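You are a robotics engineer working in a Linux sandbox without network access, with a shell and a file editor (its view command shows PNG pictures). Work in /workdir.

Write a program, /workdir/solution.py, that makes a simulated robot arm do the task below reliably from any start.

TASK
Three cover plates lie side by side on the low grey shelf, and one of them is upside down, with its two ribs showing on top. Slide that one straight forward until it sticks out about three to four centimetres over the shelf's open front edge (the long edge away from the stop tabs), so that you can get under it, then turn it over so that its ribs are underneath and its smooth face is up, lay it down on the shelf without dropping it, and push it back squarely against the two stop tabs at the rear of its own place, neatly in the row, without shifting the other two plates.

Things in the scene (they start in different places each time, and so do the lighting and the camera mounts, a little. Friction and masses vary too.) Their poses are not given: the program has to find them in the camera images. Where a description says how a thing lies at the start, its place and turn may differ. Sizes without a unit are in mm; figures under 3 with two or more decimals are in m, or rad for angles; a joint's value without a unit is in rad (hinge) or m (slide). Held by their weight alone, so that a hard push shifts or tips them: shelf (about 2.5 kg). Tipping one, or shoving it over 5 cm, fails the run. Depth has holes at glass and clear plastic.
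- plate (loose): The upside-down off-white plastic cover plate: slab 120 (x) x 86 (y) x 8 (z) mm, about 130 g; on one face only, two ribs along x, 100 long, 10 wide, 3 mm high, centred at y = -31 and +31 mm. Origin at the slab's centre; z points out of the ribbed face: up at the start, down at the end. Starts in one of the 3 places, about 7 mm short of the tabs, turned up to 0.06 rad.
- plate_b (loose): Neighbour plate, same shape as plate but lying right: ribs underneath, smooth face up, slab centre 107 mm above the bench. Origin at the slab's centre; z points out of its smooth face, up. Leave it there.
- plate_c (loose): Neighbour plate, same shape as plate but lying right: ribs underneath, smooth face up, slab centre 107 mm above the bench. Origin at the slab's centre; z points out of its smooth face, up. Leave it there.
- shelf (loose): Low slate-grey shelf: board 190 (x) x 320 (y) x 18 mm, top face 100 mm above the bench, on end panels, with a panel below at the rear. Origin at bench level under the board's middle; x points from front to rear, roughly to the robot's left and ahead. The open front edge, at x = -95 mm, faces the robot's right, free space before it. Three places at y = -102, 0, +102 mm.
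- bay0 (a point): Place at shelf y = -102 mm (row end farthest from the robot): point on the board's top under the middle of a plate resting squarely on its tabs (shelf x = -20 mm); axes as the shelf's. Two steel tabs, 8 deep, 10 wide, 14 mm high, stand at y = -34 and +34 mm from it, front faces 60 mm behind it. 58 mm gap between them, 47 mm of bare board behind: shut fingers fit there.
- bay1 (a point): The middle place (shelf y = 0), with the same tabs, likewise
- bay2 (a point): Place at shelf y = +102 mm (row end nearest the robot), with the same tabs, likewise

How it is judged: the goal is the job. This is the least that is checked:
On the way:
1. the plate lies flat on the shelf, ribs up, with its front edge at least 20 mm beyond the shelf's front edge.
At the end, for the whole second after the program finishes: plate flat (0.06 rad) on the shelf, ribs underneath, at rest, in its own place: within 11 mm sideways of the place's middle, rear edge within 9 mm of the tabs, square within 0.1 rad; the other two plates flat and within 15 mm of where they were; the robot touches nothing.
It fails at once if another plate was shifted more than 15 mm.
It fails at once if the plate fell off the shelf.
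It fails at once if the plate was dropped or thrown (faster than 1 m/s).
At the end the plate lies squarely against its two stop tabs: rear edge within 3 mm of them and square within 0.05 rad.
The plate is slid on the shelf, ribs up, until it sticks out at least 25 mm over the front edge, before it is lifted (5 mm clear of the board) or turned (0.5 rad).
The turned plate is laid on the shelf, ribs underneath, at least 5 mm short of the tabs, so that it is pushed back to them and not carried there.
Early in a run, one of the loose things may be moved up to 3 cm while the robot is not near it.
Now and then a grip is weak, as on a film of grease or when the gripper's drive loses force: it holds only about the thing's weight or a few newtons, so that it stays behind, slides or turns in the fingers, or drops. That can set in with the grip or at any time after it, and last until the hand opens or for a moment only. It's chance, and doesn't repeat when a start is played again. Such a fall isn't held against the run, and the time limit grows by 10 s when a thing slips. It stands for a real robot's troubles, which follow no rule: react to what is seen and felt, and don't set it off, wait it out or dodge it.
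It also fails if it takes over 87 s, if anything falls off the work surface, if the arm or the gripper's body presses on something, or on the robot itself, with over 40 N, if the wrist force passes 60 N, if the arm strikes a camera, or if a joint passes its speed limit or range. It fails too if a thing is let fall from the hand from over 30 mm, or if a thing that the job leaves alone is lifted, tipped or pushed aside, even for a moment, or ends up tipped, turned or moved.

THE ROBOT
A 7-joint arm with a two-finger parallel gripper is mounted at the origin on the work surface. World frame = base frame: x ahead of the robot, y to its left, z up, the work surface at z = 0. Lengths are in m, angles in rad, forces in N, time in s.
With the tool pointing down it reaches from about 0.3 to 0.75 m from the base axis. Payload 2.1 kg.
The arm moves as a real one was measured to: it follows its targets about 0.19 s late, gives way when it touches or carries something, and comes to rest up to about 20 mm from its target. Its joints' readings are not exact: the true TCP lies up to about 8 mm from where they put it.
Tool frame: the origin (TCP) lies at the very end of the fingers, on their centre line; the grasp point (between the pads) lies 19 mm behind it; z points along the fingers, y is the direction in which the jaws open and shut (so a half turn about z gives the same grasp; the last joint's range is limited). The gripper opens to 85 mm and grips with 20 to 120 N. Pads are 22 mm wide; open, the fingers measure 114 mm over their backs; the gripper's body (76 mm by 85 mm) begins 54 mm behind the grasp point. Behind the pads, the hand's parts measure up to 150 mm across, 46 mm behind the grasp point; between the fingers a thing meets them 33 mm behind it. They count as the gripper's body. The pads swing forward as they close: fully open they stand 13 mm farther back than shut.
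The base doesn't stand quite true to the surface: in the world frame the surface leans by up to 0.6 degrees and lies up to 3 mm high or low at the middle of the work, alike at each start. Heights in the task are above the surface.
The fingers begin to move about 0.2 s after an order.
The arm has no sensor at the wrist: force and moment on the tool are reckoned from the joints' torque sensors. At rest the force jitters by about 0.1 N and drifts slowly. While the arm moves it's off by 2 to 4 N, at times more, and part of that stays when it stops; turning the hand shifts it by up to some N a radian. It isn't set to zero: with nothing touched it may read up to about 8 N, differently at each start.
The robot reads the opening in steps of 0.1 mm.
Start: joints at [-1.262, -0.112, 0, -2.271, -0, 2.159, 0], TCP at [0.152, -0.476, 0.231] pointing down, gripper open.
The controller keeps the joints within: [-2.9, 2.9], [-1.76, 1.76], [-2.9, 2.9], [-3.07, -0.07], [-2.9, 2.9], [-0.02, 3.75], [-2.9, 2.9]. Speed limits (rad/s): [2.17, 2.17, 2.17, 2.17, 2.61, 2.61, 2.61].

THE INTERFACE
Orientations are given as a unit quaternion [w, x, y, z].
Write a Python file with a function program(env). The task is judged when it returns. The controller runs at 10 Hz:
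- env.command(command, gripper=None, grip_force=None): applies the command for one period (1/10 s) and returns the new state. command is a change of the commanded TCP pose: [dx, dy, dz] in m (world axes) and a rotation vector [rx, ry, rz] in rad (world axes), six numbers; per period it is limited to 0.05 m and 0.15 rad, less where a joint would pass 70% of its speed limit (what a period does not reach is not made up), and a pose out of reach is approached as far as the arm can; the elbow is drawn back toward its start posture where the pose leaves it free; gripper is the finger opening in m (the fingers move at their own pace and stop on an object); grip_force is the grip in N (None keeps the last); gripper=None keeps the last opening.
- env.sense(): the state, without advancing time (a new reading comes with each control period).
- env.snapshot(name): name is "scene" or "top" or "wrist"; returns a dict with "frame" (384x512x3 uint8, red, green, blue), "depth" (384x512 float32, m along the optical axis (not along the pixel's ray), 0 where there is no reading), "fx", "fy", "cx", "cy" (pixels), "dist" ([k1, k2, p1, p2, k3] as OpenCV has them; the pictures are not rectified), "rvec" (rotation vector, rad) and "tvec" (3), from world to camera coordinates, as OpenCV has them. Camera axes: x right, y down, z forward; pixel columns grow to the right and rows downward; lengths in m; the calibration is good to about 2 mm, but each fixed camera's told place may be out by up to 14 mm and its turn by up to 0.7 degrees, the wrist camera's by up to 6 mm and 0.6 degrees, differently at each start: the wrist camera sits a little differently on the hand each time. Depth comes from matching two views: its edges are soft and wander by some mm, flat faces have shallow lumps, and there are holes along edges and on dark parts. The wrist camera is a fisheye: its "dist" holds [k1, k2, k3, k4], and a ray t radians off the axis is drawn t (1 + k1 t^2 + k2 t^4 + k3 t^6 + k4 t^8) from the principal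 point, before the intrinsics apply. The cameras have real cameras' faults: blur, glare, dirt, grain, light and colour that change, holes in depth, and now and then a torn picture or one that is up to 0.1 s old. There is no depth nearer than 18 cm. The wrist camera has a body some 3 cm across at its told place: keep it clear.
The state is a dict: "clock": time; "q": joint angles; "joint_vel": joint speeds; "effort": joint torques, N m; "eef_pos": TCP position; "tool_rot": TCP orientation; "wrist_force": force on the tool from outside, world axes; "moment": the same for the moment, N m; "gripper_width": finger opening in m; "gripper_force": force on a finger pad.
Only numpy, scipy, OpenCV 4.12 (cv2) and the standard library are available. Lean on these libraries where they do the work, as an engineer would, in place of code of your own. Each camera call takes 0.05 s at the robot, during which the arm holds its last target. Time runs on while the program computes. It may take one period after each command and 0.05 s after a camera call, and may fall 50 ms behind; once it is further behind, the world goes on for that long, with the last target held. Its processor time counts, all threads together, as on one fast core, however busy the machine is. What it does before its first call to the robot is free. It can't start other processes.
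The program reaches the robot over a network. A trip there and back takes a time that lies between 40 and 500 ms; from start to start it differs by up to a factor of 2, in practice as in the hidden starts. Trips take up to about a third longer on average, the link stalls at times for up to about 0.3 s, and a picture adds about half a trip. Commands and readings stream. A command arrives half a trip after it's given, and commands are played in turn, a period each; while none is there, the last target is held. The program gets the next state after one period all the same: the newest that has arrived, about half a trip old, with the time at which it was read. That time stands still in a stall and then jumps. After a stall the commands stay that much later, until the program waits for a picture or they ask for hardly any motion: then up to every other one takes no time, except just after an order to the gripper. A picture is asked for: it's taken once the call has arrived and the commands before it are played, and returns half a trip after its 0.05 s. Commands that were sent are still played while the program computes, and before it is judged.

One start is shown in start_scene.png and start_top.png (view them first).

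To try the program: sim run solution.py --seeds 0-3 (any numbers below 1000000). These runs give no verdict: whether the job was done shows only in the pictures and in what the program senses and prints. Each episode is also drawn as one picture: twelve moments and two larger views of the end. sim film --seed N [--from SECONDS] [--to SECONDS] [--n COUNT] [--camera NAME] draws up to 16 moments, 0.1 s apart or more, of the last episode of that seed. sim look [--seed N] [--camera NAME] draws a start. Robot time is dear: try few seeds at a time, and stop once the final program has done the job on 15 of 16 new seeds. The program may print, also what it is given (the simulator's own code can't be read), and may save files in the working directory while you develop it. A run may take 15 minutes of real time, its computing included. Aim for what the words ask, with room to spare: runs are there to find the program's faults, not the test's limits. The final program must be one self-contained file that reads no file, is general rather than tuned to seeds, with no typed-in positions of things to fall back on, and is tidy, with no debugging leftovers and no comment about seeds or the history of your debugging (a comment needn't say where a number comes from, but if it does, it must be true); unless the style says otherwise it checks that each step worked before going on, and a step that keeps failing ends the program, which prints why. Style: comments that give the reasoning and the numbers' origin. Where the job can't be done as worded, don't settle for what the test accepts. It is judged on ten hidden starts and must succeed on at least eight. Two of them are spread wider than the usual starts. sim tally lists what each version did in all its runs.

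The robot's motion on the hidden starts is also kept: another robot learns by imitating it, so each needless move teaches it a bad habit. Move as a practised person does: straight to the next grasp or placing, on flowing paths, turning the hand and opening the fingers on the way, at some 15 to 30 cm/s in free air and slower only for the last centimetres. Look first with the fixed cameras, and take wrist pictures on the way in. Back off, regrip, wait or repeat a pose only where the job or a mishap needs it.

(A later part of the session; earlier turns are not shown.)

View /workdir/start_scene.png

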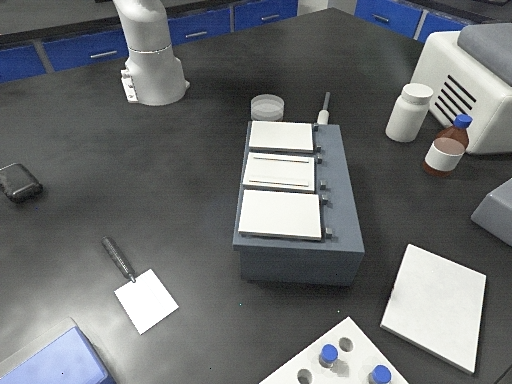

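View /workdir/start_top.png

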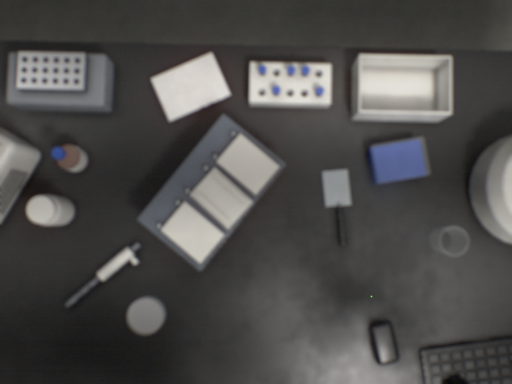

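```bash
cd /workdir/dev; python3 t.py 493_514 3 26 | tr -s ' '; python3 rp.py 493_514 493_130
```

View /workdir/m.png

View /workdir/pics/film_34_2.png

```text
3.0 e_out.settle g [-17.4 22.8 190. ] m [-26.2 30.2 191.3] r [-10. -2. -3.] off [-0.5 0.6 2. ] F [ 2.7 -0.4 0.1] 0.0 0
3.1 e_out.settle g [-17.4 22.8 190. ] m [-17.1 28.5 188.4] r [-5. -4. 7.] off [-0.5 1.4 1.9] F [ 3. -0. -0.4] 0.0 0
3.6 ide_out.feel g [-13.1 27.7 182.5] m [-13.7 27.2 179.6] r [ 1. -3. 1.] off [0.5 2.3 1.3] F [ 3.4 0.2 -0.3] 0.0 0
3.7 ide_out.feel g [-12.2 27.2 181.9] m [-13.4 27.3 179.8] r [ 1. -3. 1.] off [0.3 2.2 0.5] F [ 3.1 0.5 -0.9] 0.0 0
3.8 ide_out.feel g [ -8.5 25.6 179.5] m [-12.6 25.6 181.5] r [-3. -4. 1.] off [ 0.3 2.1 -0.1] F [ 3.4 0.5 -2. ] 0.0 0
3.9 ide_out.feel g [ -1.3 22.3 174.7] m [-11.4 22.6 184.5] r [-9. -6. -1.] off [0.4 1.6 0.1] F [ 3.3 0.6 -0.9] 0.0 0
4.0 ide_out.feel g [ 8.7 17.8 168. ] m [ -9.4 22.2 183.3] r [-9. -3. -0.] off [0.4 0.6 1.3] F [ 2.3 0.7 -0.7] 0.0 0
4.0 ide_out.feel g [ 19.6 12.8 160.7] m [ -3.9 20.7 180.6] r [-8. -0. -0.] off [0.6 0. 1.8] F [ 2. 1.2 -0.4] 0.0 0
4.2 ide_out.feel g [ 30.4 7.9 153.5] m [ 4.6 17.7 176. ] r [-9. 2. -1.] off [ 0.9 -0.2 2.1] F [ 2.3 0.3 -0.3] 0.0 0
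4.2 ide_out.feel g [ 40. 3.5 146.4] m [ 14.1 14.7 169.7] r [-7. 2. -1.] off [ 1.1 -0.3 2.4] F [ 2.1 -0.1 -0.5] 0.0 0
4.3 ide_out.feel g [ 46.7 0.5 139.6] m [ 25. 11. 161.3] r [-5. 2. -0.] off [ 1.3 -0.3 2.7] F [ 2. 1. -0.7] 0.0 0
4.5 ide_out.feel g [ 50. -1. 133.2] m [ 35.8 6.8 151.9] r [-2. 1. 1.] off [ 1.6 -0.3 2.8] F [ 1.3 -0.1 -1. ] 0.0 0
4.5 ide_out.feel g [ 50.8 -1.3 127.2] m [ 43.3 3.3 143.5] r [ 1. -0. 1.] off [ 1.5 -0. 3.2] F [ 2.4 -0.4 -0.9] 0.0 0
4.7 ide_out.feel g [ 50.8 -1.3 121.3] m [ 48.1 0.4 135.1] r [ 3. -2. 1.] off [1.5 0.1 3.3] F [ 1.9 -0.4 -0.2] 0.0 0
4.8 ide_out.feel g [ 50.8 -1.3 116.1] m [ 49.4 -1.2 128.6] r [ 4. -2. 1.] off [1.7 0. 3. ] F [ 2.8 -0.3 0.2] 0.0 0
4.8 ide_out.feel g [ 50.8 -1.3 112.1] m [ 49.3 -2.4 122.3] r [ 4. -2. -0.] off [ 1.7 -0.2 2.8] F [ 2.7 -0.9 0.9] 0.0 0
5.0 ide_out.feel g [ 50.8 -1.3 109.2] m [ 47.9 -0.7 114.3] r [13. 4. -1.] off [ 1.4 -0.5 2.8] F [ 2.2 -2.3 1.8] 0.0 0
5.0 ide_out.feel g [ 50.8 -1.3 107.1] m [ 45.8 4.6 104. ] r [28. 11. -1.] off [ 0.8 -0.2 2.8] F [ 2.5 -0.9 0.5] 0.0 0
5.1 ide_out.feel g [ 50.8 -1.3 105.1] m [ 46.1 4.4 103.4] r [27. 12. -1.] off [-0.3 1.5 2.8] F [ 2. -1.2 8.6] 0.0 4
5.2 slide_out g [ 50.9 -3.4 100. ] m [46.2 2.3 99.8] r [26. 14. -0.] off [-1.1 2.6 2.8] F [ 1.2 0.7 12.3] 0.0 6
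5.3 slide_out g [ 50.7 -3.4 100.1] m [ 46.8 1.3 100.1] r [21. 14. 0.] off [-1.8 3.4 1.7] F [1.6 0.3 7.3] 0.0 3
5.4 slide_out g [ 50.1 -3.4 100.4] m [ 48.2 -0.6 100.2] r [12. 11. 1.] off [-2.4 4. 1.6] F [1.2 0.2 5.8] 0.0 2
5.5 slide_out g [ 48.7 -3.4 100.9] m [ 49.7 -2.4 100.4] r [4. 8. 3.] off [-2.6 4.2 1.9] F [ 1.9 -0.1 3.1] 0.0 1
5.7 slide_out g [ 45.9 -3.4 101.5] m [ 51.2 -4.3 100.7] r [-4. 4. 2.] off [-2.4 4. 1.9] F [ 1.7 0.6 -0.1] 0.0 0
5.8 slide_out g [ 41.7 -3.4 101.8] m [ 51.9 -6.2 101.2] r [-10. 0. 0.] off [-1.8 3.4 2.1] F [2.2 0.4 0.6] 0.0 0
5.8 slide_out g [ 36.3 -3.4 102. ] m [ 50.9 -7.5 101.3] r [-12. -2. -1.] off [-1.1 2.6 2.1] F [2.4 0.1 0.7] 0.0 0
6.0 slide_out g [ 30.4 -3.4 102. ] m [ 46.1 -8.8 101.2] r [-12. -3. -4.] off [-0.5 1.8 2.1] F [3.4 0.7 0.6] -0.0 0
6.1 slide_out g [ 24.4 -3.4 102. ] m [ 39. -9.8 101.1] r [-10. -2. -7.] off [-0.5 0.9 2. ] F [ 3.4 -0.5 0.5] -0.0 0
6.2 slide_out g [ 18.4 -3.4 102. ] m [ 32. -10. 101.1] r [-8. -0. -9.] off [-1.1 0. 1.8] F [ 3.2 0.1 -0.1] -0.0 0
6.2 slide_out g [ 12.4 -3.4 102. ] m [ 25.2 -9.6 101.2] r [-6. 1. -9.] off [-1.1 -0.9 1.7] F [ 3.1 0.5 -0.2] -0.0 0
6.3 slide_out g [ 6.5 -3.4 102. ] m [ 19.4 -8.7 101.2] r [-4. 2. -8.] off [-1.3 -1.7 1.6] F [ 2.6 0.6 -1. ] -0.0 0
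6.4 slide_out g [ 1.3 -3.4 102. ] m [ 14.9 -7.5 101.2] r [-4. 2. -6.] off [-1.4 -2.3 1.5] F [ 3.5 0.5 -0.6] -0.0 0
6.6 slide_out g [ -2.4 -3.4 102. ] m [ 9. -6.2 101.5] r [-3. 2. -4.] off [-1.1 -2.7 1.4] F [ 4.1 -0.7 -0.9] -0.0 0
6.6 slide_out g [ -4.1 -3.4 102. ] m [ 5.2 -5.4 101.6] r [-2. 2. -3.] off [-1. -2.9 1.3] F [ 4.2 -1. -0.7] -0.0 0
6.8 e_out.settle g [ -4.5 -3.4 102. ] m [ -0.1 -4.4 101.9] r [-2. 2. -3.] off [-1.2 -2.9 1.3] F [ 3.6 -0.7 -0.3] -0.0 0
6.8 e_out.settle g [ -4.5 -3.4 102. ] m [ -2. -3.5 102.1] r [-2. 2. -1.] off [-1.2 -2.9 1.4] F [ 3.8 -0.9 -0.5] -0.0 0
7.0 e_out.settle g [ -4.5 -3.4 102. ] m [ -2.2 -2.5 102.4] r [-2. 1. 2.] off [-1.3 -2.8 1.4] F [ 4.1 -1.2 -0.3] -0.0 0
7.1 e_out.settle g [ -4.5 -3.4 102. ] m [ -2.3 -1.8 102.3] r [-1. 1. 3.] off [-0.9 -2.4 1.5] F [ 4.1 -1.7 -0.2] -0.0 0
7.4 grasp g [ -4.5 -3.4 102. ] m [ -4.6 -1. 101.1] r [ 3. -0. -1.] off [-0.5 -2.1 1.6] F [ 3.3 -1.1 0.4] -0.0 0
7.5 grasp g [ -4.3 -3.4 103.1] m [ -4.9 -1.1 101.1] r [ 3. -0. -1.] off [-0.5 -1.3 1.3] F [ 3.5 -0.6 0.3] -0.0 0
7.6 grasp g [ -3.3 -3.4 107.7] m [ -4.7 -1.4 101.4] r [ 2. -0. -1.] off [-0.7 -0.8 1.1] F [ 3. 0. -0.6] 0.0 0
7.7 grasp g [ -3.3 -3.4 116.9] m [ -3. -5. 105.2] r [-6. 3. -1.] off [-0.7 -0.6 1.1] F [ 2.8 -0.3 -1.5] 0.0 0
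7.8 grasp g [ -8.4 -3.4 129.5] m [ -0.3 -11. 114.3] r [-22. 18. -1.] off [-0.4 -1.3 1.1] F [ 3. -1.1 -0.3] 0.0 0
7.9 grasp g [-20.6 -3.4 142.4] m [ 0.8 -12.8 122.7] r [-27. 55. -3.] off [ 0.3 -3.1 1.8] F [ 3.1 -1.8 -0.5] 0.0 0
8.0 grasp g [-36.3 -3.4 152.4] m [ -3.1 -8.8 132.3] r [-10. 97. -2.] off [ 1.3 -4.3 1.8] F [ 4.5 -2.8 0.1] 0.0 0
8.1 grasp g [-50.5 -3.4 158. ] m [-11.9 -4.7 138. ] r [ 6. 133. -1.] off [ 1.8 -4.5 2.3] F [ 4.9 -1.3 -0. ] 8.4 0
8.2 grasp g [-61.7 -3.4 159.8] m [-25.5 -3.9 144.9] r [ 13. 150. -2.] off [ 2.2 -4.4 2.2] F [ 4.5 -0.7 -0.4] 22.1 0
8.3 grasp g [-71.4 -3.5 160. ] m [-44.6 -6.8 154. ] r [ 7. 143. -5.] off [ 2.1 -4.3 2.2] F [ 1.9 -1. 0.5] 35.7 0
8.4 grasp g [-81. -3.5 160. ] m [-62.5 -8.8 159.2] r [ -1. 144. -10.] off [ 2.1 -4.4 2.2] F [ 1.8 -0.5 0.5] 36.0 0
8.5 grasp g [-90.6 -3.5 160. ] m [-76.7 -8.2 160.3] r [ -4. 147. -13.] off [ 2.1 -4.8 2.3] F [ 1.1 -0.7 0.9] 36.0 0
8.6 grasp g [-100.2 -3.5 160. ] m [-87.4 -6.4 159.4] r [ -4. 152. -13.] off [ 1.9 -5. 2.3] F [ 1.6 -0.1 0.3] 36.0 0
8.7 grasp g [-109.7 -3.5 160. ] m [-95.6 -1.8 158.7] r [ 2. 163. -10.] off [ 1.6 -5.2 2.3] F [ 0.6 -1.4 0.3] 36.0 0
8.8 grasp g [-119.3 -3.5 160. ] m [-103.9 6.6 158.1] r [ 19. 166. -3.] off [ 1.1 -5. 2.2] F [ 1.4 -0.6 0.7] 36.0 0
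8.9 grasp g [-128.9 -3.5 160. ] m [-113.4 12.7 155.2] r [ 30. 155. 1.] off [ 0.7 -4.4 2.1] F [0. 0.3 0.7] 36.0 0
9.0 grasp g [-138.5 -3.5 160. ] m [-120.5 13.5 153.2] r [ 30. 161. 2.] off [ 0.3 -3.4 1.8] F [ 0.6 -0. -1.6] 36.0 0
9.1 grasp g [-148. -3.5 160. ] m [-127.2 10.5 154.5] r [ 24. 167. 3.] off [ 0.2 -2.4 1.4] F [-0.4 -1.1 -0.7] 36.0 0
9.2 grasp g [-157.1 -3.5 160. ] m [-135.8 6.9 157.4] r [ 17. 158. 4.] off [ 0.1 -1.6 1.1] F [-0.4 -1. 0.6] 36.0 0
9.3 grasp g [-164.3 -3.5 160. ] m [-144.6 4.8 159.3] r [ 12. 143. 4.] off [ 0.1 -1.2 1. ] F [ 0.4 0.2 -0.5] 36.0 0
9.4 grasp g [-168.6 -3.5 160. ] m [-153.3 3.3 159.8] r [ 9. 117. 3.] off [ 0.2 -0.8 1. ] F [-0.8 0.1 -0.9] 36.0 0
9.5 grasp g [-170.2 -3.5 160. ] m [-163. 2. 159.2] r [ 5. 73. 1.] off [ 0.2 -0.4 1. ] F [-1.4 -1. -0.4] 36.0 0
9.6 grasp.settle g [-170.5 -3.5 160. ] m [-169.8 0.6 157.8] r [ 2. 38. -0.] off [-0.1 0.1 1. ] F [-1.5 -0.3 -0.2] 36.0 0
10.0 grasp g [-167.1 -16.2 170.7] m [-165.8 -17.3 169. ] r [-9. 5. 7.] off [-0.9 0.6 0.6] F [-2.6 0.3 -1. ] 36.0 0
10.1 grasp g [-166.9 -16.1 169.9] m [-164.9 -17.9 169.7] r [-11. 10. 9.] off [-0.5 0.3 0.1] F [-2.5 -0.1 -0.8] 36.0 0
10.2 grasp g [-166.2 -15.5 166.8] m [-164.9 -17.9 169.6] r [-11. 33. 8.] off [ 0. -0.1 -0.1] F [-2.4 -0.2 -0.4] 36.0 0
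10.3 grasp g [-164.7 -14.3 160.6] m [-164.6 -17.2 168.9] r [-8. 73. 7.] off [ 0.4 -0.4 -0.2] F [-2.7 -0.8 -0.4] 36.0 0
10.3 grasp g [-162.7 -12.8 152. ] m [-163.2 -16.4 168.4] r [ -7. 119. 6.] off [ 0.7 -0.4 -0.3] F [-2.5 -1.1 0.3] 36.0 0
10.5 grasp g [-160.5 -11.1 142.7] m [-160.9 -13.8 164.9] r [ -6. 144. 4.] off [ 1. -0.4 -0.2] F [-1.8 -1.5 1.5] 36.0 0
10.6 grasp g [-158.3 -9.4 133.3] m [-159.2 -10.7 157.9] r [ -4. 159. 4.] off [ 1.3 -0.3 0.2] F [-1.9 -0.9 0.5] 36.0 0
10.7 grasp g [-156.2 -7.6 124. ] m [-157.7 -7.5 147.8] r [ -1. 166. 5.] off [ 1.5 -0.1 0.6] F [-2.3 -1.4 -0.2] 36.0 0
10.7 grasp g [-153.7 -6. 115.3] m [-156.5 -5.3 138.4] r [ 2. 176. 5.] off [1.7 0.2 0.7] F [-2.9 -1.9 -0.5] 36.0 0
10.8 grasp g [-150.4 -4.8 108.8] m [-154.4 -3.1 126.7] r [ 3. 153. 5.] off [1.9 0.5 0.5] F [-2.2 -1.2 -0.8] 36.0 0
11.0 grasp g [-145.8 -4.2 105.2] m [-151.9 -1.7 115.8] r [ 4. 112. 5.] off [2. 0.8 0.5] F [-2.9 -1.1 -2. ] 36.0 0
11.1 grasp g [-140.3 -3.9 104.1] m [-149.2 -1.4 107. ] r [ 4. 68. 2.] off [2.1 1.1 0.2] F [-2.5 -0.8 -2.6] 36.0 0
11.2 grasp g [-134.3 -3.9 104. ] m [-145.8 -2.2 100.7] r [ 3. 33. -2.] off [ 2.3 1.5 -0.4] F [-3.5 -1. -3.4] 36.0 0
11.3 grasp g [-128.3 -3.8 104. ] m [-141.4 -3.5 98.8] r [ 1. 11. -3.] off [ 2.3 1.8 -1.7] F [-4.5 -1. -3.5] 36.0 0
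11.4 grasp g [-122.3 -3.8 104. ] m [-137.1 -5.1 100.2] r [-3. -0. -4.] off [ 1.7 1.7 -2.7] F [-3.7 -0.7 -3.1] 36.0 0
11.5 grasp g [-116.4 -3.8 104. ] m [-133.2 -6.3 99.5] r [-4. 3. -4.] off [ 1.5 1.3 -3.2] F [-5.4 -2.7 -1.3] 36.0 0
11.6 grasp g [-111.2 -3.7 104. ] m [-125.9 -3.8 98.6] r [ 2. -1. -1.] off [ 1.6 0.7 -3.6] F [-3.9 -0.5 -3.5] 36.0 0
11.7 grasp g [-107.6 -3.7 104. ] m [-119.3 -5.4 101. ] r [-2. -5. -1.] off [ 1.3 1. -4.5] F [-4.3 -1.4 -3.4] 36.0 0
11.8 grasp g [-105.9 -3.7 104. ] m [-113.8 -7.1 103.9] r [-9. -4. 1.] off [ 1.2 0.7 -4.7] F [-4. -1.2 -4. ] 36.0 0
11.9 grasp.settle g [-105.5 -3.7 104. ] m [-109.2 -7.9 106.1] r [-13. -3. 3.] off [ 1.3 -0. -4.2] F [-4.7 -1.4 -3.3] 36.0 0
12.0 grasp.settle g [-105.5 -3.7 104. ] m [-107. -7.4 106.9] r [-8. -1. 3.] off [ 1.5 -0.9 -3.4] F [-4.6 -1.9 -3. ] 36.0 0
12.1 grasp.settle g [-105.5 -3.7 104. ] m [-106.5 -5.3 106.2] r [-0. 2. 5.] off [ 1.4 -1.5 -2.8] F [-4.6 -2.1 -2.6] 36.0 0
12.2 grasp.settle g [-105.5 -3.7 104. ] m [-106.7 -3.3 104.8] r [5. 3. 5.] off [ 1.3 -1.3 -2.6] F [-4.4 -2.5 -2.6] 36.0 0
12.3 grasp.grip g [-105.5 -3.7 104. ] m [-106.7 -0.6 102.8] r [12. 5. 3.] off [ 1.1 -0.7 -2.9] F [-4.1 -2. -2.2] 36.0 0
12.4 grasp.grip g [-105.5 -3.7 104. ] m [-106.1 2.6 100.6] r [18. 6. 2.] off [ 1.1 -0.7 -2.9] F [-4.5 -2. -1.8] 36.0 0
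12.5 grasp.grip g [-105.5 -3.7 104. ] m [-105. 5.4 98. ] r [24. 5. 3.] off [ 1.1 -0.7 -2.9] F [-4.4 -1.2 -1.4] 36.0 0
12.6 grasp.grip g [-105.5 -3.7 104. ] m [-104.4 5.4 96.6] r [24. 4. 1.] off [ 1.1 -0.7 -2.9] F [-4.8 -0.3 -1.3] 30.1 1
12.7 grasp.grip g [-105.5 -3.7 104. ] m [-106.3 1.2 99.5] r [14. 4. -4.] off [ 1.1 -0.7 -2.9] F [-3.1 0.9 -0.2] 15.2 1
12.8 grasp.grip g [-105.5 -3.7 104. ] m [-108.4 -3.5 105.9] r [-2. -3. -6.] off [ 1.1 -0.7 -2.9] F [-3.8 0. -1.4] 6.7 59
12.9 grasp.grip g [-105.5 -3.7 104. ] m [-110.1 -5.2 105.8] r [-5. 1. -9.] off [ 1.1 -0.7 -2.9] F [-3. 0.9 -0.1] 6.7 59
13.0 turn g [-105.5 -3.7 104. ] m [-110.4 -5.3 105.8] r [ -1. 2. -10.] off [ 1.1 -0.7 -2.9] F [-2.9 0.6 -0.3] 6.7 59
13.1 turn g [-105.5 -3.7 104.5] m [-110.4 -5.3 105.7] r [ 2. 4. -9.] off [-0.3 -1.2 -2.3] F [-3.8 0.3 0.1] 6.7 59
13.2 turn g [-105.5 -3.7 106.5] m [-110. -5. 105.7] r [ 5. 3. -7.] off [-1.4 -1.5 -2. ] F [-4.6 -0.2 0.2] 6.7 59
13.2 turn g [-105.5 -3.7 110.5] m [-108.7 -3.9 105.7] r [ 2. 0. -5.] off [-2. -1.7 -1.8] F [-4.6 -1.1 0.4] 6.7 59
13.3 turn g [-105.5 -3.7 115.8] m [-106. -1. 106.] r [-21. -5. -1.] off [-2.3 -1.5 -2. ] F [-3.7 -0.7 -1.2] 6.7 59
13.4 turn g [-105.5 -3.6 121.5] m [-104.5 -0.5 106.9] r [-78. -4. 2.] off [-1.8 -0.6 -2.3] F [-3.7 -0.9 -3.4] 6.7 59
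13.6 turn g [-105.5 -3.5 126.9] m [-103.4 -1.4 110.9] r [-152. -8. 2.] off [-1.3 0. -3.2] F [-3.2 -0.8 -4.5] 6.7 59
13.7 turn g [-105.5 -3.3 132. ] m [-102.8 -2.6 116.4] r [-225. -10. 2.] off [-0.9 0.2 -3.9] F [-2.9 -1. -5.3] 6.7 59
13.8 turn g [-105.5 -3.2 136.9] m [-102.9 -4.5 123.5] r [-254. -7. 2.] off [-0.4 0.1 -4.4] F [-2.3 -1.2 -7.1] 6.7 59
13.9 turn g [-105.5 -3. 141.6] m [-103.1 -5.5 130.2] r [-272. -5. 2.] off [-0.1 -0.4 -4.3] F [-2.1 -0.8 -7.4] 6.7 59
14.0 turn g [-105.5 -2.9 145.9] m [-103.4 -5.7 136.3] r [-289. -3. 3.] off [ 0.2 -0.9 -4. ] F [-2.9 -0.3 -7.3] 6.7 59
14.1 turn g [-105.5 -2.7 149.8] m [-103.4 -5.5 142.2] r [-291. -1. 4.] off [ 0.4 -1.3 -3.7] F [-2.6 -0.9 -7.2] 6.7 59
14.2 turn g [-105.5 -2.6 153.2] m [-102.9 -4.4 147.3] r [-282. 0. 6.] off [ 0.7 -1.6 -3.2] F [-2.8 -1.1 -7.4] 6.7 59
14.3 turn g [-105.5 -2.5 156. ] m [-102.3 -3.2 150.9] r [-292. -0. 7.] off [ 1.1 -1.7 -2.6] F [-3. -1. -8.2] 6.7 59
14.4 turn g [-105.5 -2.3 158.3] m [-101.8 -2. 154.3] r [-291. -1. 8.] off [ 1.7 -1.5 -2.3] F [-3.7 0.1 -9.3] 6.7 59
14.5 turn g [-105.5 -2.2 160. ] m [-102. -1.1 156.9] r [-290. -2. 7.] off [ 2.4 -1.2 -1.9] F [ -3.3 0.6 -10.8] 6.7 59
14.6 turn g [-105.5 -2. 161. ] m [-102.9 -0.4 158.8] r [-301. -3. 5.] off [ 2.9 -0.9 -1.7] F [ -2.7 0.7 -10.8] 6.7 59
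14.7 turn g [-105.5 -1.9 161.4] m [-104.2 0.1 160.4] r [-289. -4. 3.] off [ 3.1 -0.5 -1.5] F [ -2.3 1.2 -11. ] 6.7 59
14.8 turn g [-105.5 -1.7 161.1] m [-105.3 0.3 161.2] r [-288. -3. 2.] off [ 3. -0.1 -1.4] F [ -2.2 1.5 -10.9] 6.7 59
14.9 turn g [-105.5 -1.6 160.1] m [-106.5 -0.7 161.7] r [-280. -1. -1.] off [ 2.8 0.2 -1.3] F [ -1.8 2.9 -11.8] 6.7 59
15.0 turn g [-105.5 -1.4 158.6] m [-108.3 -2.9 162.9] r [-297. 3. -6.] off [ 2.5 0.3 -1.2] F [ -2.3 4.3 -11.4] 6.7 59
15.1 turn g [-105.5 -1.3 156.3] m [-111.1 -6.9 164.5] r [-305. 10. -10.] off [ 1.8 -0.3 -0.7] F [ -3.3 3.5 -10.8] 6.7 59
15.2 turn g [-105.5 -1.1 153.6] m [-112.1 -7.9 163.1] r [-293. 14. -10.] off [ 0.4 -1.9 0.4] F [-4.3 3.9 -9.9] 6.7 59
15.2 turn g [-105.5 -1. 150.2] m [-111.4 -6.9 160.3] r [-321. 16. -8.] off [-0.8 -3.2 1.2] F [ -3.2 4.2 -11.2] 6.7 59
15.4 turn g [-105.5 -0.8 146.4] m [-109.2 -4.5 154.9] r [-294. 14. -4.] off [-1.5 -3.8 1.3] F [ -3.5 4.1 -10.1] 6.7 59
15.5 turn g [-105.5 -0.7 142.2] m [-106.8 -2. 149.2] r [-279. 10. -1.] off [-1.7 -3.9 1. ] F [ -4. 4.8 -10.2] 6.7 59
15.5 turn g [-105.5 -0.5 137.6] m [-105.5 -0.5 145.9] r [-319. 7. 1.] off [-1.4 -3.5 0.3] F [ -3.3 5.8 -10.4] 6.7 59
15.7 turn g [-105.5 -0.4 132.7] m [-103.7 2.1 140. ] r [-280. 2. 1.] off [-1.1 -3.2 0.1] F [-3.8 7. -9.7] 6.7 59
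15.8 turn g [-105.5 -0.2 127.7] m [-103.4 3.2 136.1] r [-286. -1. 1.] off [-0.6 -2.5 -0.5] F [-2.6 8.4 -9.4] 6.7 59
15.9 turn g [-105.5 -0.1 123.4] m [-103.7 3.7 131.7] r [-263. -2. -0.] off [-0.3 -1.8 -0.9] F [-3.7 9.5 -8.9] 6.7 59
16.0 turn g [-105.5 -0. 120.6] m [-104.2 3.6 126.9] r [-199. -2. -1.] off [-0. -1.2 -1.1] F [-3.5 9.5 -7.9] 6.7 59
16.1 turn g [-105.5 -0. 119.3] m [-105. 3.2 122.9] r [-135. -1. -2.] off [ 0. -0.6 -1.5] F [-4.4 9.4 -7.2] 6.7 59
16.1 turn.settle g [-105.5 0. 119. ] m [-105.8 2.6 119.9] r [-77. -1. -3.] off [-0.1 -0.3 -1.8] F [-4.1 8.8 -7.2] 6.7 59
16.3 turn.settle g [-105.5 0. 119. ] m [-106.9 2.1 116.7] r [-21. -0. -1.] off [-0.2 0. -2.2] F [-3.7 10.1 -6.8] 6.7 59
16.4 turn.settle g [-105.5 0. 119. ] m [-107.3 1.8 115.6] r [-5. 0. 0.] off [-0.6 0.3 -2.9] F [-3.7 9.7 -6.7] 6.7 59
16.5 turn.settle g [-105.5 0. 119. ] m [-108. 1.1 114.9] r [3. 3. 1.] off [-1. 0.6 -3.7] F [-3.4 9.7 -6.5] 6.7 59
16.5 turn.settle g [-105.5 0. 119. ] m [-108.6 0.3 114.6] r [4. 6. 1.] off [-1.5 0.7 -4.4] F [-3.4 10.2 -6.6] 6.7 59
17.0 ay_down.feel g [-105.5 0. 119. ] m [-105. -3.1 121.1] r [-2. -3. 1.] off [-2.1 0.6 -5.2] F [-4.3 9.9 -8. ] 6.7 59
17.1 ay_down.feel g [-105.5 -0.3 118.7] m [-105. -2.9 121.1] r [-1. -4. -5.] off [-2. -0.4 -4.6] F [-4.6 9.5 -7.8] 6.7 59
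17.2 ay_down.feel g [-105.5 -1.3 117.4] m [-104. 0.7 118.8] r [ 5. -2. -18.] off [-1.9 -0.9 -4.1] F [-3.5 9.8 -6.6] 6.7 59
17.3 ay_down.feel g [-105.5 -2.6 115.3] m [-102.2 5.6 114.8] r [ 9. 1. -29.] off [-1.5 -0.2 -4.5] F [-3.5 10.1 -6.9] 6.7 59
17.4 ay_down.feel g [-105.5 -3.8 112.7] m [-101. 5.6 113.2] r [ 8. 6. -33.] off [-0.8 1.6 -4.5] F [-3.4 9.5 -7.6] 6.7 59
17.5 ay_down.feel g [-105.5 -4.3 110.5] m [-100.7 3.7 113.2] r [ 5. 9. -22.] off [-0. 2.8 -4.5] F [-3.4 9.7 -6.9] 6.7 59
17.5 ay_down.feel g [-105.5 -4.3 108.4] m [-100.7 2.5 113.4] r [ 3. 10. -16.] off [ 0.7 3.6 -4.5] F [-3.6 9.2 -7.2] 6.7 59
17.7 ay_down.feel g [-105.5 -4.3 106.4] m [-102.4 -3.1 111.1] r [-1. 12. -0.] off [ 1.3 4.2 -4.5] F [-3.1 9.6 -7.6] 6.7 59
17.8 ay_down.feel g [-105.5 -4.3 104.4] m [-103.7 -4.9 110.3] r [-1. 6. 1.] off [ 1.7 3.8 -4.5] F [-2.3 10.3 -5.3] 6.7 59
17.9 ay_down.feel g [-105.5 -4.3 102.5] m [-104.5 -5.6 109.9] r [1. 0. 3.] off [ 1.5 3. -4.5] F [-2.1 10.3 -4.3] 6.7 59
18.0 ay_down.grip g [-105.5 -4.3 109.9] m [-104.8 -6. 109.8] r [ 1. -5. 5.] off [ 1.4 2.5 -4.5] F [-2. 10.7 -3.6] 6.7 59
18.1 ay_down.grip g [-105.5 -4.3 109.9] m [-105.2 -6.3 109.6] r [-2. -9. 6.] off [ 1.4 2.5 -4.5] F [-1.6 10.6 -2.8] 6.7 59
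18.2 ay_down.grip g [-105.5 -4.3 109.9] m [-105.6 -6.4 109.7] r [ -3. -12. 6.] off [ 1.4 2.5 -4.5] F [-1.9 9.7 -3.7] 6.7 59
18.3 ay_down.grip g [-105.5 -4.3 109.9] m [-106.1 -5.6 109.7] r [ -3. -12. 7.] off [ 1.4 2.5 -4.5] F [-2.6 9.2 -6. ] 10.2 0
18.4 ay_down.grip g [-105.5 -4.3 109.9] m [-106.9 -5.1 109.8] r [ -4. -12. 8.] off [ 1.4 2.5 -4.5] F [-2.8 9.4 -5.6] 26.2 0
18.5 ay_down.grip g [-105.5 -4.3 109.9] m [-107.5 -5.4 110.5] r [ -3. -12. 7.] off [ 1.4 2.5 -4.5] F [-3.1 9.4 -6. ] 36.0 0
18.6 back_off g [-105.5 -4.3 109.9] m [-107.8 -6.3 111.2] r [ -5. -12. 5.] off [ 1.4 2.5 -4.5] F [-3. 9.4 -6.4] 36.0 0
18.7 back_off g [-106.6 -4.4 109.9] m [-107.8 -7. 111.9] r [ -2. -13. 3.] off [ 0.7 2. -4. ] F [-3.1 9.4 -6.3] 36.0 0
18.8 back_off g [-111.3 -4.9 109.9] m [-107.7 -7.7 112.6] r [ -1. -13. 1.] off [ 0.2 1.3 -3.5] F [-3.4 9.2 -6.8] 36.0 0
18.9 back_off g [-120.4 -5.7 110. ] m [-108.1 -8. 113.1] r [ -1. -13. 0.] off [ 0.1 0.7 -3. ] F [-3.2 8.6 -6.3] 36.0 0
19.0 back_off g [-131.5 -6.7 110. ] m [-110.4 -6.2 111.7] r [17. -6. 6.] off [ 0.6 0.2 -2.5] F [-2.8 8.3 -5.9] 36.0 0
19.1 back_off g [-140.1 -7.2 110.2] m [-117.5 -7.2 110.9] r [59. 7. 6.] off [ 0.4 0.3 -2.5] F [-3.1 7.8 -6.2] 36.0 0
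19.2 back_off g [-144.4 -7.1 110.5] m [-125.8 -7.8 110.4] r [136. 22. 8.] off [ 0.9 0.2 -2.5] F [-3.6 8.3 -5.6] 36.0 0
19.3 back_off g [-145.7 -6.6 111. ] m [-137.4 -7.6 110.1] r [215. 33. 9.] off [ 0.4 0.1 -2.6] F [-3.3 7.3 -6.8] 36.0 0
19.4 back_off g [-146. -6. 111.5] m [-145.6 -7.6 110.4] r [266. 35. 9.] off [ 0.2 0. -2.7] F [-2.6 7. -7.6] 36.0 0
19.5 back_off g [-146.3 -5.4 112. ] m [-148.9 -6.8 110.8] r [313. 32. 13.] off [-1. -0.1 -2.7] F [-3.9 6.5 -6.9] 36.0 0
19.6 back_off g [-146.6 -4.7 112.4] m [-148.8 -2.4 107.8] r [330. 26. 21.] off [-2.3 0. -2.6] F [-4.1 6.5 -7.5] 36.0 0
19.7 back_off g [-147. -4.1 112.9] m [-145.4 2. 103.7] r [342. 17. 26.] off [-2.7 1.2 -3.6] F [-4.6 8.1 -7.4] 36.0 0
19.8 back_off g [-147.3 -3.4 113.4] m [-142.2 4.1 102. ] r [333. 7. 28.] off [-1.8 3.2 -5.6] F [-4.6 7.2 -9.7] 36.0 0
19.9 back_off g [-147.6 -2.8 113.9] m [-141.8 2.3 104.8] r [338. 4. 29.] off [-0.2 5. -7.6] F [ -4. 6.5 -10.9] 36.0 0
20.0 back_off g [-147.9 -2.2 114.4] m [-143.4 -2.3 110.1] r [331. 2. 26.] off [ 0.8 5.5 -8.4] F [ -3.6 6. -10. ] 36.0 0
20.1 back_off g [-148.2 -1.5 114.8] m [-146. -6.1 115.1] r [317. 2. 22.] off [ 1. 4.6 -7.7] F [ -3.8 6. -10.4] 36.0 0
20.2 back_off g [-148.5 -0.9 115.3] m [-148. -7.7 117.8] r [331. 4. 20.] off [ 0.7 3.2 -6.6] F [ -2.6 5.3 -10.5] 36.0 0
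20.3 back_off g [-148.8 -0.4 115.7] m [-150.1 -8.4 119.9] r [292. 4. 15.] off [ 0.1 1.9 -5.4] F [ -3. 4.1 -10.5] 36.0 0
20.4 back_off g [-148.9 -0.1 115.9] m [-151. -7.6 120.3] r [242. 4. 11.] off [-0.5 0.9 -4.4] F [ -2.4 3.6 -11. ] 36.0 0
20.5 back_off g [-149. -0. 116.] m [-151.3 -5.8 119.7] r [156. 4. 6.] off [-1. 0.2 -3.8] F [ -3. 1.7 -10.5] 36.0 0
20.9 sh_home.feel g [-149. 0. 116.] m [-145.3 5.3 113.8] r [20. -3. 5.] off [-1.3 -0.2 -3.5] F [-4.9 1.1 -8.6] 36.0 0
21.0 sh_home.feel g [-148.5 0. 116. ] m [-145.2 5.4 113.8] r [18. -3. 5.] off [-0.2 1.4 -4.1] F [-5. 0.9 -8.5] 36.0 0
21.1 sh_home.feel g [-146.5 0. 116. ] m [-145.7 4.7 114.1] r [13. -3. 4.] off [ 0.6 2.5 -4.6] F [-4.2 2.3 -9.6] 36.0 0
21.2 sh_home.feel g [-142.5 0. 116. ] m [-148.8 -1. 116.8] r [ 1. 0. -3.] off [ 0.9 3.1 -4.8] F [-3.7 1.5 -9.7] 36.0 0
21.3 sh_home.feel g [-137. 0. 116.] m [-151.2 -7.1 118.9] r [ -9. 4. -13.] off [ 0.2 1.9 -4.2] F [-3.4 2.4 -9.2] 36.0 0
21.4 sh_home.feel g [-131. 0. 116.] m [-149.4 -9.2 120.6] r [-11. 2. -16.] off [-1.1 -0.5 -3.3] F [-5.2 1.5 -8.6] 36.0 0
21.5 sh_home.feel g [-125. 0. 116.] m [-142.1 -6.1 121.2] r [ -6. -7. -11.] off [-2.1 -2.4 -2.3] F [-3.9 2. -8.7] 36.0 0
21.6 sh_home.feel g [-119. 0. 116.] m [-133.4 -3.3 120.4] r [ -1. -13. -7.] off [-1.8 -2.7 -1.6] F [-4.4 1.8 -9. ] 36.0 0
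21.7 sh_home.feel g [-113. 0. 116.] m [-124.8 -0.9 119.4] r [ 3. -15. -2.] off [-1.6 -2.5 -1.1] F [-4.3 2.3 -9. ] 36.0 0
21.8 sh_home.feel g [-107. 0. 116.] m [-117.4 0.6 118.5] r [ 5. -16. 1.] off [-1.8 -2.3 -0.7] F [-3.4 2. -8.4] 36.0 0
21.9 sh_home.feel g [-101. 0. 116.] m [-111.2 1.3 117.8] r [ 6. -15. 2.] off [-1.7 -2.1 -0.5] F [-4.4 2.8 -8.8] 36.0 0
22.0 sh_home.feel g [-95.3 -0. 116. ] m [-105.6 1.3 117.5] r [ 5. -12. 2.] off [-1.5 -1.8 -0.3] F [-4.6 2.4 -9.4] 36.0 0
22.1 sh_home.feel g [-90.4 0. 116. ] m [-100.6 1.2 117.3] r [ 5. -10. 1.] off [-1.5 -1.6 -0.1] F [-4.2 2.4 -9.3] 36.0 0
22.2 sh_home.feel g [-86.9 -0. 116. ] m [-95.1 1.1 117.1] r [ 4. -7. 1.] off [-1.5 -1.5 0. ] F [-4.5 2.4 -9.1] 36.0 0
22.3 sh_home.feel g [-84.4 0. 116. ] m [-89.8 1.1 116.8] r [ 3. -4. 1.] off [-1.5 -1.3 0.2] F [-4.2 2.2 -9.1] 36.0 0
22.4 sh_home.feel g [-82.3 -0. 116. ] m [-85.9 1.2 116.5] r [ 3. -1. 2.] off [-1.5 -1.1 0.3] F [-4.2 2.3 -9. ] 36.0 0
22.5 sh_home.feel g [-80.3 -0. 116. ] m [-83.2 1.2 116.3] r [3. 0. 1.] off [-1.5 -0.9 0.3] F [-4.2 2.5 -8.4] 36.0 0
22.6 sh_home.feel g [-78.3 0. 116. ] m [-81.5 1.1 116.1] r [2. 1. 0.] off [-1.5 -0.7 0.3] F [-4.4 2.8 -8.3] 36.0 0
22.7 sh_home.feel g [-76.3 0. 116. ] m [-80.1 1. 116.1] r [ 2. 1. -1.] off [-1.5 -0.6 0.3] F [-4. 2.6 -8.5] 36.0 0
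22.8 sh_home.feel g [-74.3 0. 116. ] m [-77.9 0.8 116.1] r [ 3. -1. -3.] off [-1.5 -0.4 0.3] F [-4.3 2.1 -8.5] 36.0 0
22.9 sh_home.feel g [-72.3 -0. 116. ] m [-75.3 0.9 116.1] r [ 4. -3. -3.] off [-1.5 -0.3 0.3] F [-3.6 2.4 -8.2] 36.0 0
23.0 sh_home.feel g [-70.5 0. 116. ] m [-72.2 0.7 116. ] r [ 4. -4. -3.] off [-1.5 -0.2 0.4] F [-3.5 3.3 -8.1] 36.0 0
23.1 sh_home.feel g [-69.1 -0. 116. ] m [-70.4 0.1 115.9] r [ 2. -4. -4.] off [-1.5 -0.1 0.4] F [-3.4 3.4 -8. ] 36.0 0
23.2 sh_home.feel g [-68.3 -0. 116. ] m [-70. -1. 116.] r [-3. -1. -6.] off [-1.5 -0.2 0.3] F [-2.6 2.9 -8.7] 36.0 0
23.3 sh_home.feel g [-68. 0. 116.] m [-70.9 -2.3 117.4] r [-9. 2. -8.] off [-1.5 -0.5 0.3] F [-2.8 3.1 -8.7] 36.0 0
23.4 sh_home.feel g [-68. 0. 116.] m [-71.6 -3.6 119.3] r [-13. 6. -9.] off [-1.5 -1.1 0.8] F [-2.6 2.8 -8.7] 36.0 0
23.5 sh_home.feel g [-68. 0. 116.] m [-70.9 -3.8 120. ] r [-15. 9. -7.] off [-1.5 -1.9 1.6] F [-2.7 2.7 -8.6] 36.0 0
23.6 sh_home.feel g [-68. 0. 116.] m [-69.4 -2.9 119.3] r [-12. 8. -3.] off [-1.5 -2.5 2.4] F [-7.3 0.9 -5.8] 36.0 2
23.7 sh_home.feel g [-68. 0. 116.] m [-69.6 -0.8 118.1] r [-2. 5. -1.] off [-1.5 -2.7 2.8] F [-3.9 1.3 -7.7] 36.0 1
23.8 push_home g [-68. 0. 116.] m [-69.4 0.7 117.2] r [ 4. -0. 0.] off [-1.5 -2.4 2.8] F [-4.2 0.9 -6.6] 36.0 1
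23.9 push_home g [-69.2 0. 116. ] m [-69.5 1.2 116.2] r [ 7. -1. -0.] off [-1.9 -1.9 2.6] F [-3.8 1.9 -8. ] 36.0 1
24.0 push_home g [-73.8 0. 116. ] m [-70. 0.2 116.4] r [ 2. -0. -1.] off [-2.2 -1.6 2.5] F [-2.1 2.8 -9.2] 36.0 0
24.1 push_home g [-83.2 0. 116. ] m [-72.9 -4.6 117.9] r [-11. 4. -6.] off [-2.4 -1.7 2.6] F [-2.9 3. -9.6] 36.0 0
24.2 push_home g [-95.7 0. 116. ] m [-76.6 -7.5 118.4] r [-16. 7. -10.] off [-2.6 -3.1 3.1] F [-1.9 1.9 -7.7] 36.0 0
24.3 push_home g [-107.5 0. 116. ] m [-82.8 -5.4 116.1] r [-11. 6. -10.] off [-2.2 -4.6 3.6] F [-1.5 2.7 -8.4] 36.0 0
24.4 push_home g [-115.5 0. 116. ] m [-94. -2.6 112.4] r [-6. 7. -9.] off [-2.1 -5.1 3.4] F [-2.4 3.2 -9.3] 36.0 0
24.5 push_home g [-119.2 0. 116. ] m [-103.3 -1.3 110.8] r [-6. 9. -7.] off [-2.3 -5. 2.7] F [ -1.3 3.1 -10.5] 36.0 0
493_514 1 first_look ok 0.23 (572.1 -104.6 -7.8 0.989) [9. 4.] (-27.4 -2.2 108.0 0.033) [100. 100. 100.] [0. 0. 0.]
493_514 2 look_from_above ok 0.05 (574.7 -114.1 -0.3 0.999) [-26.  -5.] (-27.7 -2.3 108.0 0.033) [100. 100.] [-0.3  2.9 -0.5]
493_514 3 look_after_slide ok 0.03 (571.8 -109.7 1.9 0.999) [-9. -3.] (-75.5 -3.5 108.0 0.006) [ 83.3 100. ] [-0.2  3.8  3.4]
493_514 4 look_from_front ok 0.04 (558.5 -108.9 -10.2 0.995) [-20.  20.] (-75.5 -3.5 108.0 0.006) [ 62.5  95.7 100. ] [-0.2  3.8  3.4]
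493_514 5 look_from_scene ok 0.06 (571.8 -104.7 -8.0 0.988) [6. 6.] (-77.6 -2.8 123.2 -0.085) [ 75. 100. 100.] [-0.2  3.8  3.4]
493_514 6 look_from_scene ok 0.06 (571.9 -104.7 -7.8 0.987) [7. 5.] (-76.4 3.9 111.0 0.003) [100. 100. 100.] [-0.2  3.8  3.4]
493_514 7 look_from_scene ok 0.06 (571.9 -104.3 -8.1 0.987) [7. 6.] (-19.3 6.6 111.0 0.001) [100.   92.9 100. ] [-0.2  3.8  3.4]
493_130 1 first_look ok 0.11 (505.3 11.2 -5.5 0.931) [17. 10.] (-28.3 -101.5 108.0 -0.057) [100. 100. 100.] [0. 0. 0.]
493_130 2 look_from_above ok 0.07 (519.8 -10.2 -3.9 0.939) [-23. -11.] (-28.3 -101.9 108.0 -0.057) [100. 100. 100.] [ 3.2  3.8 -0.8]
493_130 3 look_after_slide ok 0.02 (515.9 -6.4 -1.7 0.946) [-10.  -4.] (-75.9 -97.6 108.0 -0.078) [100. 100.] [3.4 4.6 2.5]
493_130 4 look_from_front ok 0.04 (504.4 -0.9 -8.2 0.949) [-8. 20.] (-75.9 -97.6 108.0 -0.078) [100.   78.6  82.2] [3.4 4.6 2.5]
493_130 5 look_from_scene ok 0.06 (506.1 10.1 -4.9 0.933) [11. 10.] (-71.7 -106.5 123.0 -0.071) [ 94.6 100.  100. ] [3.4 4.6 2.5]
493_130 6 look_from_scene ok 0.06 (506.3 9.8 -4.7 0.932) [11.  9.] (-73.4 -101.4 111.0 -0.010) [100. 100. 100.] [3.4 4.6 2.5]
493_130 7 look_from_scene ok 0.06 (506.6 11.9 -4.9 0.937) [12.  9.] (-20.7 -95.3 111.0 -0.019) [100. 100. 100.] [3.4 4.6 2.5]
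```

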